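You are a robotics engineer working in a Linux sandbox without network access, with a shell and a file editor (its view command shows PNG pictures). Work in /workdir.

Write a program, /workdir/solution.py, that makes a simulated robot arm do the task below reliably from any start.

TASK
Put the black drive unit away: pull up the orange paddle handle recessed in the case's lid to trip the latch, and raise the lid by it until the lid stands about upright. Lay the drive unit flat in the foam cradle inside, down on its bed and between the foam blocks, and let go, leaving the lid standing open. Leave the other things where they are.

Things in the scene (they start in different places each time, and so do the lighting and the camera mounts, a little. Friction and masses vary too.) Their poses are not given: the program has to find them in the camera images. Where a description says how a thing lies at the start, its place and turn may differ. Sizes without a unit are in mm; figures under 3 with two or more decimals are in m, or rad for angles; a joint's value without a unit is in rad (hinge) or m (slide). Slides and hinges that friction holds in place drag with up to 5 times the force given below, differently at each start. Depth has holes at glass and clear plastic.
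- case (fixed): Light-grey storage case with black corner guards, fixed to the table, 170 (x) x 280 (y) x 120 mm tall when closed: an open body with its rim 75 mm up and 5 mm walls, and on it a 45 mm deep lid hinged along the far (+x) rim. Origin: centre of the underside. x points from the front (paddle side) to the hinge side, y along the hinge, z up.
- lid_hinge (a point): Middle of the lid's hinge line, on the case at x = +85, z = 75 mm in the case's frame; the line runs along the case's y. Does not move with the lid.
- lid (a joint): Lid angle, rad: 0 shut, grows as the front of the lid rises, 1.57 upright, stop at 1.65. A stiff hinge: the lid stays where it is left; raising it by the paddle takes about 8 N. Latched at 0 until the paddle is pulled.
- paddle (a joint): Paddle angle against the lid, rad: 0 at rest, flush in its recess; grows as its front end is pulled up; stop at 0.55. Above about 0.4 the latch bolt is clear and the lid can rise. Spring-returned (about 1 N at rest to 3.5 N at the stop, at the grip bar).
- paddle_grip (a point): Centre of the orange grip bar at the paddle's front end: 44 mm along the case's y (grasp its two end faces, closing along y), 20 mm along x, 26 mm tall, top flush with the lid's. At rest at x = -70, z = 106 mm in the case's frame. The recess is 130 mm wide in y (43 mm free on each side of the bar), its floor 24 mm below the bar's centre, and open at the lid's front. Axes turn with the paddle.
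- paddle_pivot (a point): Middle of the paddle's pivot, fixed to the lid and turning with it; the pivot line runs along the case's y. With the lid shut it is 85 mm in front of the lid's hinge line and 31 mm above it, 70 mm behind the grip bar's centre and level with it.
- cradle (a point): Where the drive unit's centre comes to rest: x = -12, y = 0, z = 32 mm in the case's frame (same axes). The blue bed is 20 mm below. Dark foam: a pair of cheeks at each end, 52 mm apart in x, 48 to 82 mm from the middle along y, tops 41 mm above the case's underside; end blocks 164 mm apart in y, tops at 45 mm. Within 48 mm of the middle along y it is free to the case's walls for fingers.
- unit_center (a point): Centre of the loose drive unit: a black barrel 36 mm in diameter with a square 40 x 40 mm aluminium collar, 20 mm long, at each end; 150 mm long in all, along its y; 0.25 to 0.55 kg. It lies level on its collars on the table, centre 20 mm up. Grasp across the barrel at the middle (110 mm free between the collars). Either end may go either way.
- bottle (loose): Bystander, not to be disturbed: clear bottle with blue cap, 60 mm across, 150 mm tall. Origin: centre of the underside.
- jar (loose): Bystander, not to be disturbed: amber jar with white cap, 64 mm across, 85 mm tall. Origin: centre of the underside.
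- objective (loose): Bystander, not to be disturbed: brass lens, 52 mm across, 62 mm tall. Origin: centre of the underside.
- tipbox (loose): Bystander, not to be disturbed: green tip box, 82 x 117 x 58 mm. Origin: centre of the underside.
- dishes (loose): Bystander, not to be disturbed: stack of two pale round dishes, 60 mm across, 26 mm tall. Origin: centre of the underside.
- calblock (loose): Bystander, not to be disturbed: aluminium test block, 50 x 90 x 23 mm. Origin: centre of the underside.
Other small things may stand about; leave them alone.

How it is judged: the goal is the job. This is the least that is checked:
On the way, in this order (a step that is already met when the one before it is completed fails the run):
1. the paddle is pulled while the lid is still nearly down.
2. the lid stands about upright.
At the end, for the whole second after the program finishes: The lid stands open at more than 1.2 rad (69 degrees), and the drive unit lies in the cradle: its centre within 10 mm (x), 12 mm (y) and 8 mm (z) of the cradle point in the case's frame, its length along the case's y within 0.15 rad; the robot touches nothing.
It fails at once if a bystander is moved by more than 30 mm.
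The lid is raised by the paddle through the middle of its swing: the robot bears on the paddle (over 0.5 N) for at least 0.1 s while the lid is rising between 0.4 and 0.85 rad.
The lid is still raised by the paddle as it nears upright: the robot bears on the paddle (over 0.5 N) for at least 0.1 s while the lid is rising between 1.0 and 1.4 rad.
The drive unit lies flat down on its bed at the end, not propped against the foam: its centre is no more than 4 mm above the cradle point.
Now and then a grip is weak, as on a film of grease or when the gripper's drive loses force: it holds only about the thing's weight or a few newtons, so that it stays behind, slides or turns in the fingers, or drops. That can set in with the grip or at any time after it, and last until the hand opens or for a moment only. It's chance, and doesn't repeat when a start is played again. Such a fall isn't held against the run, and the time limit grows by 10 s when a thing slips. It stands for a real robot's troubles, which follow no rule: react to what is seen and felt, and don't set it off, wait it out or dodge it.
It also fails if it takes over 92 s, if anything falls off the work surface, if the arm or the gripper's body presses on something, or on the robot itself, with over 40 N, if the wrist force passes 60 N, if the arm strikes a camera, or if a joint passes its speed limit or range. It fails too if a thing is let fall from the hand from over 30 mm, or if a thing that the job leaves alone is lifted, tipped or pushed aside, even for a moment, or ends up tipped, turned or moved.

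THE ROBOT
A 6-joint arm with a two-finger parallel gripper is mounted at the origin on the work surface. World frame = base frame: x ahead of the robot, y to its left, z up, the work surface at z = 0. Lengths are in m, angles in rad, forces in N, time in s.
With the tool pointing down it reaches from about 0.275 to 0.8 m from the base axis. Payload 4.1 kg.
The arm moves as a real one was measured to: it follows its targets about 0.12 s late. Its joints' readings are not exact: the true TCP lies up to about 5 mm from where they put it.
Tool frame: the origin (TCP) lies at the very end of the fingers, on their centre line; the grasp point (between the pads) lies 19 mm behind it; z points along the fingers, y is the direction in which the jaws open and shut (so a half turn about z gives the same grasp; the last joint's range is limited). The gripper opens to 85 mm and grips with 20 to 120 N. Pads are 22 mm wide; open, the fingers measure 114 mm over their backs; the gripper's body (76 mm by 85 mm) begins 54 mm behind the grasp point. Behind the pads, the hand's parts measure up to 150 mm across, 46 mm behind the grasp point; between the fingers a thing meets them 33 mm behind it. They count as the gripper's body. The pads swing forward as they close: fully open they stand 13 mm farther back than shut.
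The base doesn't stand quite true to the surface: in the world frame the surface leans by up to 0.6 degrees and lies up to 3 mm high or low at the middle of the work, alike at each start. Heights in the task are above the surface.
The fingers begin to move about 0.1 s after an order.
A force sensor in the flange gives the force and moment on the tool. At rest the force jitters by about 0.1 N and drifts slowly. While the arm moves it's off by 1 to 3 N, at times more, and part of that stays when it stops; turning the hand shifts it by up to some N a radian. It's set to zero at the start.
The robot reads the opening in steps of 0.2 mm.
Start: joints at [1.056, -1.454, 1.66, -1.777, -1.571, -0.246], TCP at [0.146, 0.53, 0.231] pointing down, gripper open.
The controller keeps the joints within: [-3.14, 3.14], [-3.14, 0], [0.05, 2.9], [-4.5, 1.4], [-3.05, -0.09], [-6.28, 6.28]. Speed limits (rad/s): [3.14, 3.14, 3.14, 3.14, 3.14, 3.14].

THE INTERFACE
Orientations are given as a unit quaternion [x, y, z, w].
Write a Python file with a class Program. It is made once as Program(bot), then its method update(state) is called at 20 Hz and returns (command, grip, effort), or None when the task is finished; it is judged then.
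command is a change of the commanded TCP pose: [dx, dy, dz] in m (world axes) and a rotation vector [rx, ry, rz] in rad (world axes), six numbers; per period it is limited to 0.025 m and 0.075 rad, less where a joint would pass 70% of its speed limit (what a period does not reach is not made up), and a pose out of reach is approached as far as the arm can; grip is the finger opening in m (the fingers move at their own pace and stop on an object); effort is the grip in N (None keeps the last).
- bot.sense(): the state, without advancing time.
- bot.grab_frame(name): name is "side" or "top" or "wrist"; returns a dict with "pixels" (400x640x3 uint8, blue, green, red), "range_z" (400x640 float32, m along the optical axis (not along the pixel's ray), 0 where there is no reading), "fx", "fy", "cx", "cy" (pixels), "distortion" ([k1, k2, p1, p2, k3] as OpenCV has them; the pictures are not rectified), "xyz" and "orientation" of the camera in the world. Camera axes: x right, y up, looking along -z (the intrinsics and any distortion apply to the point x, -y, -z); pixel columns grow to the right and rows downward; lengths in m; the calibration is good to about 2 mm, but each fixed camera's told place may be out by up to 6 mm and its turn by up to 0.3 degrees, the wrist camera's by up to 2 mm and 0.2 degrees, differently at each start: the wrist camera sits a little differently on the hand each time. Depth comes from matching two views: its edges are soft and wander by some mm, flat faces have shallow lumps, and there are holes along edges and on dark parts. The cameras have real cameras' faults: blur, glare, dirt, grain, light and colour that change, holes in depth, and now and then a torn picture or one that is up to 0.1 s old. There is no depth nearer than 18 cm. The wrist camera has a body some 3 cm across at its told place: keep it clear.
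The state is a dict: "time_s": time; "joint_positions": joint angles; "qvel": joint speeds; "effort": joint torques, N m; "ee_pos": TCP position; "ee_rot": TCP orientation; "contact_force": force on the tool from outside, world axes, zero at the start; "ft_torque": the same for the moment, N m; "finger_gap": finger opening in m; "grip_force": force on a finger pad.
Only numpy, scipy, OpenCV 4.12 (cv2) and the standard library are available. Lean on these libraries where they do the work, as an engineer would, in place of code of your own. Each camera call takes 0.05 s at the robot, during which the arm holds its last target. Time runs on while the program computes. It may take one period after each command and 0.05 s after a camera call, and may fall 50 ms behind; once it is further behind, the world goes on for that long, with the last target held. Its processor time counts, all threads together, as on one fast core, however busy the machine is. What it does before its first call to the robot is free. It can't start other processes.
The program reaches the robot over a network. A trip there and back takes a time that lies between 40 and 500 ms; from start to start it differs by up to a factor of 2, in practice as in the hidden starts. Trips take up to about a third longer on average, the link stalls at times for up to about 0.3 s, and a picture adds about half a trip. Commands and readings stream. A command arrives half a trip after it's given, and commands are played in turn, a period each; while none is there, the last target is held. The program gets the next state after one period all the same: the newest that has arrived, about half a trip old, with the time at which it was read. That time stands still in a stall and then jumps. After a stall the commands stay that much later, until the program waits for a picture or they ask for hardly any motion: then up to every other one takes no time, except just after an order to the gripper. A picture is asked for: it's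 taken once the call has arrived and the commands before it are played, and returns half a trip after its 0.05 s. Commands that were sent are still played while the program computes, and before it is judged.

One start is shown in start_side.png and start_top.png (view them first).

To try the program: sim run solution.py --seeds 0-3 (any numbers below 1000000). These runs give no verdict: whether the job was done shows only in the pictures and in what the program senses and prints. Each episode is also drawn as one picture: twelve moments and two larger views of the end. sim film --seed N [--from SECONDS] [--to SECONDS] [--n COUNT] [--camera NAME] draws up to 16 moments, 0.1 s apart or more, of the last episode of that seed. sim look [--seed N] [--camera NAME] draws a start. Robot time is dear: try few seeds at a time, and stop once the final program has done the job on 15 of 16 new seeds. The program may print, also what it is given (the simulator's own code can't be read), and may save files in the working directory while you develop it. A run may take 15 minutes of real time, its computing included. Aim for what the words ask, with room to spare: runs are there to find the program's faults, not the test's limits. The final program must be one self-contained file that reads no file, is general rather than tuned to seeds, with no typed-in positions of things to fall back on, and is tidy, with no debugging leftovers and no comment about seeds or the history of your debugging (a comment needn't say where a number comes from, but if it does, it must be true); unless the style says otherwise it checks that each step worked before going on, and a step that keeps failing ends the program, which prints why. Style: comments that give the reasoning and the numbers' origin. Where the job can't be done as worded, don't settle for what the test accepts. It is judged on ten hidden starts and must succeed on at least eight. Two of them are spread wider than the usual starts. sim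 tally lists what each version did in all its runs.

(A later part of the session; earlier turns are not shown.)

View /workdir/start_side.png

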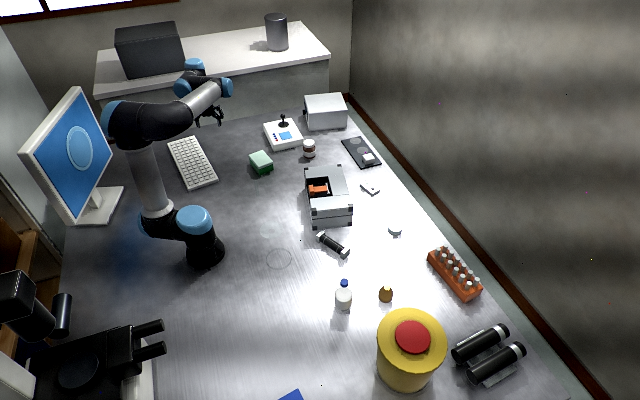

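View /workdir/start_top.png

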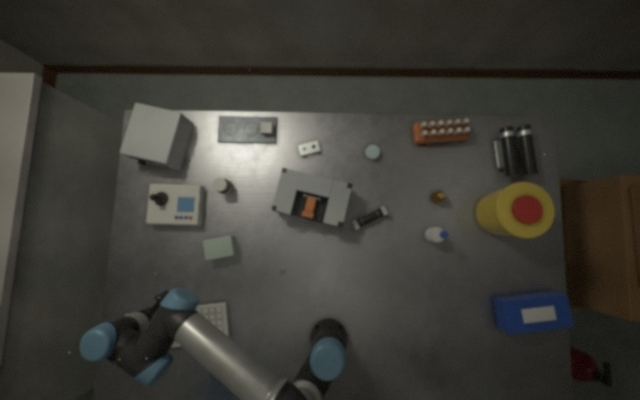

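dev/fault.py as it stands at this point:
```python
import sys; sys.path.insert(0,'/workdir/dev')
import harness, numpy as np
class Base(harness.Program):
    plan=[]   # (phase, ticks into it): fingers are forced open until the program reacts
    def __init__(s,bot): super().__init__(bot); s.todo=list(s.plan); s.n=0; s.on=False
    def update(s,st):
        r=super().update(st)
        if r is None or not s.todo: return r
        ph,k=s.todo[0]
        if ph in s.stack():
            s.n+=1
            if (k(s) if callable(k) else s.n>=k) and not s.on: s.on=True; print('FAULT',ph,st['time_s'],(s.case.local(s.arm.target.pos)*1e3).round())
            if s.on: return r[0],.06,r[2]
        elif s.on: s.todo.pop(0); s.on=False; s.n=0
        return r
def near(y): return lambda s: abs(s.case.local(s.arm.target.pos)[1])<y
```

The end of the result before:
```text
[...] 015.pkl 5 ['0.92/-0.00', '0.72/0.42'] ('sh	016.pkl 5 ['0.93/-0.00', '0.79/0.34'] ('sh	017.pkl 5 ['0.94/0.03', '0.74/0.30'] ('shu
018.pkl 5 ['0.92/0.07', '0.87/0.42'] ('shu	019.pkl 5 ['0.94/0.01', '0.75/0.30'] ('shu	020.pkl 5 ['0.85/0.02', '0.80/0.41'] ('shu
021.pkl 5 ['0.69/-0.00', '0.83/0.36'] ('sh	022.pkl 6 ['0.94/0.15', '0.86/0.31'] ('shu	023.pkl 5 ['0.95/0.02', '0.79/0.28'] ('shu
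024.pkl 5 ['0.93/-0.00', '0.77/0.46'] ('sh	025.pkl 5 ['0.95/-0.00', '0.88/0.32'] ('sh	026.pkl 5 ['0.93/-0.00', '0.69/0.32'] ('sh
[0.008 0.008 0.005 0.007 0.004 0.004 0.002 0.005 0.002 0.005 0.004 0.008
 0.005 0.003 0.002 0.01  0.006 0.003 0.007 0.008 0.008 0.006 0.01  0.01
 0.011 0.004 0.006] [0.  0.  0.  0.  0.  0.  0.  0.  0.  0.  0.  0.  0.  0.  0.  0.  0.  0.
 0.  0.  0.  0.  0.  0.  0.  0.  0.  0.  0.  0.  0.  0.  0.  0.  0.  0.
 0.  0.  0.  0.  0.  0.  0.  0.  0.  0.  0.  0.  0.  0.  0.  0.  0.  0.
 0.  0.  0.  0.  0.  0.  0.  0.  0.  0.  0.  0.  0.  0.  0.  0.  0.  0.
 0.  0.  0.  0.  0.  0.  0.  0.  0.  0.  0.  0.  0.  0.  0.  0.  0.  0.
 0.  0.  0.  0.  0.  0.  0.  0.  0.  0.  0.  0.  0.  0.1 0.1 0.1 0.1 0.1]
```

```bash
cd /workdir; cat > dev/f5.py <<'E'
import sys; sys.path.insert(0,'/workdir/dev')
from fault import *
S=harness.S;o=S.collar_roll;n=[0]
def cr(u):
    n[0]+=1
    return .5 if n[0]==2 else o(u)
S.collar_roll=cr
class Program(Base):
    plan=[('carry',near(.1))]
E
cat > dev/f6.py <<'E'
import sys; sys.path.insert(0,'/workdir/dev')
from fault import *
class Program(Base):
    plan=[('swing',70),('lower',20)]
    def stow_unit(s,g):
        g.pos[0]-=.1; g.pos[1]*=-2.2
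        yield from super().stow_unit(g)
E
sim run dev/f5.py --seeds 24; sim run dev/f6.py --seeds 25; cat solution.py; awk 'length>96' solution.py
```

```text
seed 24: ran (76.84 s, 0.92 s of it while the program computed)
  peaks (forces smoothed over 0.04 s; joint_speed as a share of its limit): {'wrist_N': 27.71, 'joint_speed': 0.38}
  printed:
    FAULT carry 30.8583 [-22.  92. 128.]
     31.2 s: the unit has slipped out of the fingers
     33.0 s: the unit lies [-10.5  73.8  32.9] mm from the cradle point
     50.5 s: the unit lies [-145.8  253.6  -11.2] mm from the cradle point
     55.8 s: the unit has slipped out of the fingers
     57.8 s: the unit lies [-146.7  252.9  -11.3] mm from the cradle point
     75.0 s: the unit lies [-0.7  0.  -0.3] mm from the cradle point
     75.0 s: done: the unit lies in the cradle, the lid at 1.66 rad
    log 27
seed 24 drawn, picture: /workdir/pics/film_45_24.png
1 run
seed 25: ran (67.43 s, 1.06 s of it while the program computed)
  peaks (forces smoothed over 0.04 s; joint_speed as a share of its limit): {'wrist_N': 20.56, 'joint_speed': 0.35}
  printed:
    FAULT swing 12.975 [ -9.  -0. 185.]
     13.5 s: the bar is not in the fingers
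     15.7 s: the lid was left at 0.46 rad
     50.3 s: the unit has slipped out of the fingers
     52.4 s: the unit lies [  91.5 -329.8  -12.3] mm from the cradle point
    FAULT lower 63.15 [-12.   0.  54.]
     63.5 s: the unit has slipped out of the fingers
     65.7 s: the unit lies [ 2.2 -5.1 -0.4] mm from the cradle point
     65.7 s: done: the unit lies in the cradle, the lid at 1.59 rad
    log 28
seed 25 drawn, picture: /workdir/pics/film_46_25.png
1 run
"""Open the case by its paddle and lay the drive unit in the cradle.

Things are found by fitting solid models to depth pictures: the colour pictures can be
nearly black or burnt out, while depth stays usable. The top camera gives rough places,
the wrist camera exact ones. The job is written as generators that yield one command
per period, and every step is checked and, if need be, done again from a fresh look.

Lengths are in m and angles in rad, except that boxes() takes mm. Sizes come from the
task's description unless marked as measured (read off wrist depth pictures).
"""
import itertools

import cv2
import numpy as np
from scipy.ndimage import uniform_filter1d
from scipy.optimize import least_squares
from scipy.spatial.transform import Rotation, Slerp

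MM = 1e-3
PERIOD = 0.05
UP = np.array([0.0, 0.0, 1.0])
DOWN = Rotation.from_rotvec([np.pi, 0, 0])  # fingers down, camera on the +x side

HINGE = np.array([85, 0, 75]) * MM           # in the case's frame
PIVOT = np.array([-85, 0, 31]) * MM          # from the hinge, lid shut
BAR = np.array([-70, 0, 0]) * MM             # from the pivot, paddle at rest
CRADLE = np.array([-12, 0, 32]) * MM
BAR_WIDTH, BARREL_WIDTH = 44 * MM, 36 * MM

PADDLE_PULL = 0.5      # the latch is clear above 0.4, the stop is at 0.55
# Once the lid is free the pads' friction may turn the paddle back, which puts the lid up
# to 0.23 ahead of the plan. It then ends on its stop at 1.65, and the paddle gives way.
LID_AIM = 1.56
LID_UPRIGHT = 1.5      # from here on the hand also has room to go down to the cradle
BAR_DEPTH = 19 * MM     # bar behind the TCP: the tips pass 5 mm over the recess floor
BARREL_DEPTH = 14 * MM  # barrel behind the TCP: the tips stay 6 mm off table and bed
BAR_OPENING = 64 * MM   # 10 mm free beside the bar, 18 mm beside the recess walls
BARREL_OPENING = 62 * MM  # 13 mm free on each side
FULL_OPENING = 85 * MM
GRIP = 30.0             # N; gentle enough for the bar to turn between the pads

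SAFE_HEIGHT = 0.28      # TCP for travel and looks: the lid reaches 0.251 at most
CARRY_HEIGHT = 0.14     # unit's centre: 45 mm over the rim, as a weak grip lets it sag
LID_SIDESTEP = 10 * MM  # keeps the hand off the latch bolt on its way in and out
STIFFNESS = 12 / MM     # N/m, measured by pressing the hand on the case
ATTEMPTS = 5


class Failure(Exception):
    """A step keeps failing, so the program has to end."""


# ---------------------------------------------------------------- geometry

class Pose:
    def __init__(self, pos, rot):
        self.pos, self.rot = np.array(pos, float), rot

    def __mul__(self, other):
        return Pose(self.world(other.pos), self.rot * other.rot)

    def world(self, points):
        return self.rot.apply(points) + self.pos

    def local(self, points):
        return (points - self.pos) @ self.rot.as_matrix()

    def axis(self, i):
        return self.rot.as_matrix()[:, i]

    def shifted(self, offset):
        return Pose(self.pos + offset, self.rot)

    def backed(self, distance):
        """The tool drawn back along its fingers."""
        return self.shifted(-distance * self.axis(2))

    def at_height(self, z):
        return Pose([*self.pos[:2], z], self.rot)


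def pitched(angle):
    return Rotation.from_rotvec([0, angle, 0])


def yawed(angle):
    return Rotation.from_rotvec([0, 0, angle])


def heading(vector):
    return np.arctan2(vector[1], vector[0])


def unit_vector(vector):
    return vector / np.linalg.norm(vector)


ACROSS = yawed(np.pi / 2) * DOWN  # in the case's frame: jaws along x, as for the cradle


class Posture:
    """Where the arm's joints are for a tool pose, with the elbow up.

    The link lengths are the UR5e's, which reproduce the start pose to 1 mm."""

    def __init__(self, tool):
        upper, fore, offset = 0.425, 0.3922, 0.1333
        wrist = tool.pos - 0.273 * tool.axis(2)
        azimuth = heading(wrist) - np.arcsin(min(1.0, offset / np.hypot(*wrist[:2])))
        left = yawed(azimuth).apply([0, 1, 0])
        crank = wrist - 0.0997 * unit_vector(np.cross(tool.axis(2), left))
        forearm_end = crank - offset * left
        span = forearm_end - 0.1625 * UP
        cosine = (span @ span - upper ** 2 - fore ** 2) / (2 * upper * fore)
        self.elbow = np.arccos(np.clip(cosine, -1, 1))  # 0 stretched, 2.9 folded
        slant = np.arctan2(upper * np.sin(self.elbow), fore + upper * np.cos(self.elbow))
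        forearm = fore * Rotation.from_rotvec(slant * left).apply(unit_vector(span))
        # Judging by the top camera, the wrist's housing ends some 0.2 m to the right.
        self.links = ((wrist, crank), (crank + 0.03 * left, crank - 0.175 * left),
                      (forearm_end, forearm_end - forearm))

    def room(self, points):
        """Distance of the points from wrist and forearm, taken as rods 90 mm thick."""
        nearest = np.inf
        for a, b in self.links:
            share = np.clip((points - a) @ (b - a) / ((b - a) @ (b - a)), 0, 1)
            nearest = np.minimum(
                nearest, np.linalg.norm(points - a - np.outer(share, b - a), axis=1))
        return nearest - 0.045


# ---------------------------------------------------------------- solid models
# Each gives the signed distance of points, in the thing's frame, from its surface.

def boxes(points, *bounds):
    """Union of boxes (x0, x1, y0, y1, z0, z1) in mm, mirrored about y = 0."""
    x, y, z = points[:, 0] / MM, np.abs(points[:, 1]) / MM, points[:, 2] / MM
    nearest = np.inf
    for x0, x1, y0, y1, z0, z1 in bounds:
        d = np.array([np.maximum(x0 - x, x - x1), np.maximum(y0 - y, y - y1),
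                      np.maximum(z0 - z, z - z1)])
        outside = np.sqrt((np.maximum(d, 0) ** 2).sum(0))
        nearest = np.minimum(nearest, outside + np.minimum(d.max(0), 0))
    return nearest * MM


def shut_case_model(p):
    """A block with the recess (its back wall at x = 12 is measured) and the bar."""
    block = np.maximum(boxes(p, (-85, 85, -140, 140, 0, 120)),
                       -boxes(p, (-200, 12, -65, 65, 82, 200)))
    return np.minimum(block, boxes(p, (-80, -60, -22, 22, 93, 119)))


def body_model(p):
    """The case without its lid. The foam's outer faces and the strike are measured."""
    shell = np.maximum(boxes(p, (-85, 85, -140, 140, 0, 75)),
                       -boxes(p, (-80, 80, -135, 135, 5, 200)))
    return np.minimum(shell, boxes(
        p,
        (-80, 80, -116, 116, -20, 12),                         # bed
        (-80, 80, 82, 116, 0, 45),                             # end blocks
        (-60, -38, 48, 90, 0, 41), (14, 36, 48, 90, 0, 41),    # cheeks
        (-85, -69, -30, 30, 69, 74)))                          # latch strike


def lid_model(p, angle):
    """The hollow lid, in the case's frame. Its inner parts are measured."""
    p = Pose(HINGE, pitched(angle)).local(p)
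    shell = np.maximum(boxes(p, (-170, 0, -140, 140, 0, 45)),
                       -boxes(p, (-165, -5, -135, 135, -100, 41)))
    shell = np.minimum(shell, boxes(p, (-170, -69, -69, 69, 3, 45)))
    shell = np.maximum(shell, -boxes(p, (-300, -73, -65, 65, 7, 100)))
    return np.minimum(shell, boxes(
        p,
        (-165, -145, -22, 22, 18, 44), (-145, -80, -16, 16, 26, 35),  # bar and paddle
        (-165, -140, -20, 20, -15, 3)))                               # latch bolt


def unit_model(p):
    barrel = np.maximum(np.hypot(p[:, 0], p[:, 2]) - BARREL_WIDTH / 2,
                        np.abs(p[:, 1]) - 60 * MM)
    return np.minimum(barrel, boxes(p, (-20, 20, 55, 75, -20, 20)))


def hand_model(p, opening):
    """The room the hand sweeps as it comes in along its fingers, in the tool frame.

    The fingers' backs and the knuckles are taken to move in and out with the pads.
    The widths of linkage and wrist are estimates."""
    half = opening / MM / 2
    return boxes(
        p,
        (-11, 11, half, half + 15, -330, -2),          # fingers
        (-20, 20, -half - 33, half + 33, -330, -47),   # knuckles
        (-43, 43, -70, 70, -330, -73),                 # linkage and body
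        (0, 88, -31, 31, -330, -122),                  # camera
        (-60, 60, -60, 60, -330, -173))                # wrist


# ---------------------------------------------------------------- vision

class Cloud:
    """A depth picture as a grid of world points."""

    def __init__(self, frame):
        z = frame["range_z"]
        matrix = np.array([[frame["fx"], 0, frame["cx"]],
                           [0, frame["fy"], frame["cy"]], [0, 0, 1]])
        x, y = cv2.initInverseRectificationMap(
            matrix, np.asarray(frame["distortion"], float), None, np.eye(3),
            z.shape[::-1], cv2.CV_32FC1)
        camera = Pose(frame["xyz"], Rotation.from_quat(frame["orientation"]))
        self.grid = np.dstack([x * z, -y * z, -z]) @ camera.rot.as_matrix().T + camera.pos
        self.valid = z > 0
        # Soft depth edges leave points hanging in the air between a thing and what is
        # behind it. They show as steps of over 3 % of the range across three pixels.
        window = np.ones((3, 3), np.uint8)
        step = cv2.dilate(z, window) - cv2.erode(np.where(self.valid, z, np.inf), window)
        self.solid = self.valid & (step < 0.03 * z)

    def points(self, stride):
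        return self.grid[::stride, ::stride][self.solid[::stride, ::stride]]


def thinned(points, count):
    return points[::max(1, len(points) // count)]


def fit(model, points, start):
    """The pose that lays a model on the points; those over 2 mm off count little."""
    def moved(x):  # turns are scaled by a 0.1 m lever to weigh like the shifts
        return start * Pose(x[:3], Rotation.from_rotvec(x[3:] / 0.1))

    result = least_squares(lambda x: model(moved(x).local(points)), np.zeros(6),
                           loss="cauchy", f_scale=2 * MM, x_scale=0.01,
                           ftol=1e-5, max_nfev=30)
    return moved(result.x)


def share_on(model, points, pose):
    """The share of the points within 2.5 mm of the model; wrist depth is good to 1 mm."""
    return np.mean(np.abs(model(pose.local(points))) < 2.5 * MM)


def mean_over(mask, image):
    return cv2.filter2D(image, -1, mask / mask.sum(), borderType=cv2.BORDER_CONSTANT)


class HeightMap:
    """The top camera's view of the space in reach, as heights above the table."""
    CELL = 5 * MM  # a little coarser than the camera's 4 mm pixels
    CORNER = np.array([0.15, -0.7])
    SHAPE = (150, 280)

    def __init__(self, cloud):
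        points = cloud.grid[cloud.valid]
        cells = np.floor((points[:, :2] - self.CORNER) / self.CELL).astype(int)
        keep = np.all((cells >= 0) & (cells < self.SHAPE), axis=1)
        points, cells = points[keep], cells[keep]
        # The camera's told pose is off by enough to matter, so the table is fitted.
        terms = np.c_[points[:, :2], np.ones(len(points))]
        height = points[:, 2]
        for band in (0.03, 0.012, 0.008):
            table = np.abs(height) < band
            plane = np.linalg.lstsq(terms[table], points[table, 2], rcond=None)[0]
            height = points[:, 2] - terms @ plane
        self.height = np.full(self.SHAPE, np.nan)
        np.fmax.at(self.height, tuple(cells.T), height)
        # Lower things are in no one's way, and above 0.25 there is only the arm itself.
        standing = (height > 0.06) & (height < 0.25) & cloud.solid[cloud.valid][keep]
        self.tall_points = np.c_[points[standing, :2], height[standing]]

    def find(self, size, low, high):
        """Best place for a free-standing rectangle whose top lies between two heights.

        Returns its score (1 if it is filled and has a clear margin) and its pose, with
        x along the short side and away from the robot."""
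        top = ((self.height > low) & (self.height < high)).astype(float)
        # Other heights speak against a place. Holes don't: glare makes them on the lid.
        evidence = np.where(np.isnan(self.height), 0.3, 1.5 * top - 0.5)
        x, y = (np.indices(self.SHAPE) + 0.5) * self.CELL + self.CORNER[:, None, None]
        in_reach = (np.hypot(x, y) > 0.275) & (np.hypot(x, y) < 0.8)
        half = int(np.hypot(*size) / 2 / self.CELL) + 6
        offsets = np.mgrid[-half:half + 1, -half:half + 1] * self.CELL
        best = (-np.inf, None)
        for yaw in np.radians(np.arange(-90, 90, 4)):
            along = np.tensordot(yawed(yaw).as_matrix()[:2, :2].T, offsets, 1)
            beyond = (np.abs(along) - np.reshape(size, (2, 1, 1)) / 2).max(0)
            inside, margin = beyond < 0, (beyond > 0.005) & (beyond < 0.025)
            score = in_reach * (mean_over(inside, evidence) - mean_over(margin, top))
            cell = np.unravel_index(score.argmax(), score.shape)
            if score[cell] > best[0]:
                centre = self.CORNER + (np.array(cell) + 0.5) * self.CELL
                best = (score[cell], Pose([*centre, 0], yawed(yaw)))
        return best

    def find_case(self):
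        score, pose = self.find((0.17, 0.28), 0.07, 0.14)  # recess floor to lid top
        return pose if score > 0.4 else None

    def find_unit(self):
        score, pose = self.find((0.036, 0.15), 0.022, 0.052)
        return pose.at_height(0.02) if score > 0.4 else None


def fit_case(cloud, model, guess, lowest):
    """The case's pose from the points near a guess, or None if they don't match."""
    pose, points = guess, cloud.points(3)
    for band, count in ((0.025, 1500), (0.008, 4000)):
< truncated lines 339-618 >
...f __init__(self, bot):
        self.bot = bot
        self.arm = Arm(bot.sense())
        self.park = self.arm.target  # the start pose, clear of the top camera's view
        self.case = None
        self.lid = 0.0
        self.view = None             # the latest picture
        self.tall_points = None      # whatever stands high enough to be in a carry's way
        self.job = self.run()

    def update(self, state):
        self.arm.observe(state)
        try:
            return next(self.job, None)
        except Failure as reason:
            print(f"Giving up: {reason}.")
            return None

    def report(self, text):
        print(f"{self.arm.state['time_s']:5.1f} s: {text}")

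    def look(self, camera, find, tries=3):
        """What `find` makes of a picture; as some are faulty, None only after several."""
        for _ in range(tries):
            self.view = Cloud(self.bot.grab_frame(camera))
            found = find(self.view)
            if found is not None:
                return found
        return None

    def look_again(self, find):
        """Like look(), but try the wrist picture that has just been taken first."""
        return find(self.view) or self.look("wrist", find, tries=2)

    def go_to_look(self, viewpoint):
        """Open the fingers out of the picture, once the knuckles are above the lid."""
        arm = self.arm
        if arm.target.pos[2] < 0.19:
            yield from arm.move(arm.target.at_height(0.2))
        arm.opening = FULL_OPENING
        yield from arm.travel(viewpoint)

    def run(self):
        unit = self.look("top", self.survey)
        if unit is None:
            raise Failure("the top camera does not show both the case and the drive unit")
        yield from self.open_lid()
        yield from self.stow_unit(unit)
        self.report(f"done: the unit lies in the cradle, the lid at {self.lid:.2f} rad")

    def survey(self, cloud):
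        """Note the case and the other tall things; returns the unit's rough pose."""
        heights = HeightMap(cloud)
        self.case = heights.find_case()
        if self.case is None:
            return None
        tall = heights.tall_points
        off_case = boxes(self.case.local(tall), (-85, 85, -140, 140, 0, 120))
        self.tall_points = tall[off_case > 0.025]
        return heights.find_unit()

    # ------------------------------------------------------------ the lid

    def open_lid(self):
        arm = self.arm
        # From 90 mm back the lid fills the picture and is just beyond the blind 18 cm.
        viewpoint = hand_on_bar(self.case, 0, 0, pitch_range(self.case)[0]).backed(0.09)
        yield from arm.travel(viewpoint.at_height(0.24), viewpoint)
        case = self.look("wrist", lambda c: fit_case(c, shut_case_model, self.case, 0.06))
        if case is None:
            raise Failure("the wrist camera does not find the shut case")
        self.case = case

        for _ in range(ATTEMPTS):
            if (yield from self.raise_lid()) and (yield from self.look_into_case()):
                return
            # Measured with the hand turned as for the next grasp, for the same errors.
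            yield from arm.travel(self.case * Pose([0.03, 0, SAFE_HEIGHT], DOWN))
            self.measure_lid()
            self.report(f"the lid was left at {self.lid:.2f} rad")
            if self.lid >= LID_UPRIGHT and (yield from self.look_into_case()):
                return
        raise Failure("the lid does not come upright")

    def raise_lid(self):
        """Take the bar wherever the lid stands, swing, and let go. True if it held."""
        arm = self.arm
        first, last = pitch_range(self.case)
        grasp = hand_on_bar(self.case, self.lid, 0, min(first + self.lid, last))
        arm.opening = BAR_OPENING
        if arm.target.pos[2] > SAFE_HEIGHT - 0.02:
            above = grasp.backed(0.07)
            yield from arm.travel(above.at_height(max(above.pos[2], SAFE_HEIGHT)),
                                  above, grasp.backed(0.04))
        yield from arm.move(grasp.backed(0.015), speed=0.15)
        yield from arm.settle()
        swung = False
        if (yield from arm.feel(grasp.pos)):
            self.report("the fingers met something on the way to the bar")
        else:
            yield from arm.settle()
            zero = arm.force
            yield from self.close_on_bar(zero)
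            swung = yield from self.swing(first, last, zero)
        yield from arm.set_fingers(BAR_OPENING)
        yield from arm.move(arm.target.backed(0.05), speed=0.2)
        return swung

    def close_on_bar(self, zero):
        """Close in steps, and after each move aside by as much as a pad is pressed.

        The bar cannot shift to centre itself, and 2 mm off centre was seen to load the
        wrist with 35 N. What is felt here also corrects the case's place for the swing."""
        arm, sideways = self.arm, self.case.axis(1)
        for play in (6 * MM, 3.5 * MM, 1 * MM):
            yield from arm.set_fingers(BAR_WIDTH + play)
            shift = sideways * np.clip((arm.force - zero) @ sideways / STIFFNESS, -2 * MM, 2 * MM)
            self.case = self.case.shifted(shift)
            yield from arm.step(arm.target.shifted(shift))
        yield from arm.set_fingers(0)

    def swing(self, first, last, zero):
        """Pull the paddle, then carry the bar round the hinge, at 0.3 rad/s.

        The bar's distance from the hinge hardly depends on the paddle's angle, so any
        error across the path loads the arm directly. The path gives way to such force
        at 0.1 mm/s per N: slow enough to be stable with the arm's stiffness and lag."""
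        arm, case = self.arm, self.case
        total = PADDLE_PULL + LID_AIM - self.lid
        give = np.zeros(2)  # along the radius and along the hinge
        for turn in np.linspace(0, total, int(total / 0.3 / PERIOD) + 2):
            paddle = min(turn, PADDLE_PULL)
            pose = hand_on_bar(case, self.lid + turn - paddle, paddle,
                               min(first + self.lid + turn, last))
            outward = unit_vector(pose.backed(BAR_DEPTH).pos - case.world(HINGE))
            across = np.array([outward, case.axis(1)])
            force = arm.force - zero
            if not arm.holds(BAR_WIDTH):
                self.report("the bar is not in the fingers")
                return False
            if np.linalg.norm(force) > 50:  # the wrist's limit is 60 N
                self.report("the lid resists too much")
                return False
            if arm.fresh:
                load = across @ force
                load -= np.clip(load, -2, 2)  # so much may be the sensor's drift
                give = np.clip(give + 0.1 * MM * PERIOD * load, -6 * MM, 6 * MM)
            # A stiffer hinge needs a firmer grip, or the bar creeps out as it turns.
            drag = abs(force @ np.cross(*across))
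            arm.effort = float(np.clip(1.3 * drag, arm.effort, 50))
            yield from arm.step(pose.shifted(give @ across))
        for _ in range(10):  # the arm catches up before the fingers open
            yield from arm.step(arm.target)
        return arm.holds(BAR_WIDTH)

    def measure_lid(self):
        lid = self.look("wrist", lambda c: fit_lid(c, self.case))
        if lid is None:
            raise Failure("the wrist camera does not find the lid")
        self.lid = lid

    def look_into_case(self):
        """Measure the lid and the cradle. True if the lid is upright.

        The hand is turned as for laying the unit down, and is as high as for finding
        it, so that much of the camera's mounting error cancels between the two."""
        yield from self.go_to_look(self.case * Pose([-0.02, 0, SAFE_HEIGHT], ACROSS))
        self.measure_lid()
        if self.lid < 1.3:  # it hides too much of the cradle
            return False
        case = self.look_again(lambda c: fit_case(c, body_model, self.case, 0.008))
        if case is None:
            raise Failure("the wrist camera does not find the cradle")
        self.case = case
        self.lid = fit_lid(self.view, case) or self.lid  # now with the better hinge
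        return self.lid >= LID_UPRIGHT

    # ------------------------------------------------------------ the unit

    def stow_unit(self, guess):
        unit = home = yield from self.find_unit(guess)
        for _ in range(ATTEMPTS):
            if (yield from self.move_unit(unit, home)):
                yield from self.look_into_case()
                unit = self.look_again(self.fit_unit)
            else:
                unit = None
            if unit is None:
                below = Pose(self.arm.target.pos, self.arm.target.rot * yawed(np.pi / 2))
                unit = yield from self.find_unit(below)
            offset = (self.case.local(unit.pos) - CRADLE) / MM
            self.report(f"the unit lies {np.round(offset, 1)} mm from the cradle point")
            if is_seated(unit, self.case):
                if self.lid < 1.3:
                    raise Failure("the lid no longer stands open")
                return
        raise Failure("the unit does not come to lie in the cradle")

    def fit_unit(self, cloud):
        return fit_unit(cloud, self.case, self.lid)

    def look_for_unit(self, guess):
        """Look down on a place with the hand turned as for grasping the unit there."""
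        along = guess.axis(1) * np.sign(guess.axis(1) @ self.case.axis(1) or 1)
        yield from self.go_to_look(
            Pose([*guess.pos[:2], SAFE_HEIGHT], yawed(heading(along)) * DOWN))
        return self.look("wrist", self.fit_unit, tries=2)

    def find_unit(self, guess):
        """Look where it should be, then in the case, then over the whole table."""
        unit = yield from self.look_for_unit(guess)
        if unit is None:
            yield from self.look_into_case()
            unit = self.look_again(self.fit_unit)
        if unit is None:
            yield from self.arm.travel(self.park.at_height(SAFE_HEIGHT))
            guess = self.look("top", lambda c: HeightMap(c).find_unit())
            if guess is not None:
                unit = yield from self.look_for_unit(guess)
        if unit is None:
            raise Failure("the drive unit is nowhere to be seen")
        if np.linalg.norm((unit.pos - self.arm.target.pos)[:2]) > 0.05:
            # So far off centre, an end may be out of the picture or behind a finger.
            unit = (yield from self.look_for_unit(unit)) or unit
        return unit

    def move_unit(self, unit, home):
        """Pick the unit up and lay it down. True if it was let go in the case."""
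        arm, case = self.arm, self.case
        # Collars turned by over 0.15 rad would leave under 3 mm each side in the cradle.
        # Such a unit is first put back on the table, where it falls flat.
        square = collar_roll(unit) < 0.15
        bed = Pose(case.world(CRADLE), case.rot) if square else home
        obstacles = np.vstack([self.view.points(3), self.tall_points,
                               case_surface(case, self.lid)])
        plan = plan_transfer(unit, bed, case, obstacles)
        if plan is None:
            raise Failure("there is no room for the hand where the unit lies")
        take, lay, opening = plan
        if not (yield from self.pick(take, opening)):
            return False
        if not ((yield from self.carry(take, lay)) and (yield from self.lower(lay))):
            self.report("the unit has slipped out of the fingers")
            return False
        yield from self.release()
        return square

    def pick(self, grasp, opening):
        arm = self.arm
        arm.opening = opening
        # Wide open, the fingers can only meet what lies beneath. In a tight place they
        # feel their way from the barrel's top, which they reach 32 mm before the grasp.
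        creep = 0.012 if opening >= BARREL_OPENING else 0.032
        above = grasp.backed(0.07)
        yield from arm.travel(above.at_height(SAFE_HEIGHT), above, grasp.backed(creep))
        if (yield from arm.feel(grasp.pos)):
            self.report("the fingers met something on the way to the unit")
        else:
            yield from arm.settle()
            yield from arm.set_fingers(0)
            if arm.holds(BARREL_WIDTH):
                return True
            self.report("the fingers did not close on the barrel")
            yield from arm.set_fingers(opening)
        yield from arm.move(above, speed=0.1)
        return False

    def carry(self, take, lay):
        """Lift straight up, then go round the lid to above the resting place."""
        path = way_round_lid(self.case, take, lay)
        z = carry_height(path, self.tall_points) - BARREL_DEPTH
        path = [pose.at_height(z) for pose in path]
        # A unit that lay aslant hangs lower at one end until the hand has levelled it.
        droop = 0.075 * abs((take.axis(0) - lay.axis(0)) @ UP)
        path[:-2] = [pose.shifted(droop * UP) for pose in path[:-2]]
        # The last leg ends with the collars 13 mm over the cheeks: room for a unit that
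        # has slid down to the very tips of the fingers.
        return (yield from self.arm.move(*path, lay.shifted(0.042 * self.case.axis(2)),
                                         speed=0.18, holding=BARREL_WIDTH))

    def lower(self, lay):
        """Creep down until the unit is felt to rest. False if it has left the fingers."""
        arm, up = self.arm, self.case.axis(2)
        yield from arm.settle()
        # A unit that has tipped in the fingers lands on one end. Pressing on to 14 N
        # turns it level (the pads hold an estimated 0.6 Nm) before it is let go.
        touched = yield from arm.feel(lay.pos + 12 * MM * up, touch=14, holding=BARREL_WIDTH)
        if not touched and arm.holds(BARREL_WIDTH):
            # More gently where the bed may be met, early if the unit has slid down, and
            # up to 4 mm past where it should be, which still keeps the tips off it.
            yield from arm.feel(lay.pos - 4 * MM * up, lead=2 * MM, holding=BARREL_WIDTH)
        return arm.holds(BARREL_WIDTH)

    def release(self):
        """Open by 8 mm only, and edge away from the front of the case: the latch strike
        is 57 mm from the cradle's middle, and the knuckle then stands out by 55."""
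        arm = self.arm
        yield from arm.set_fingers(BARREL_WIDTH + 8 * MM)
        jaws = arm.target.axis(1)
        aside = arm.target.shifted(2 * MM * jaws * np.sign(jaws @ self.case.axis(0)))
        yield from arm.move(aside, speed=0.02)
        clear = aside.shifted(0.06 * UP)  # the tips are above the collars
        away = clear.shifted(-LID_SIDESTEP * self.case.axis(0))
        yield from arm.move(clear, away.at_height(0.12), away.at_height(0.2), speed=0.2)
            corner = case.world([CRADLE[0] - LID_SIDESTEP, np.copysign(max(abs(y), 0.26), y), z])
            shift = sideways * np.clip((arm.force - zero) @ sideways / STIFFNESS, -2 * MM, 2 * MM)
```

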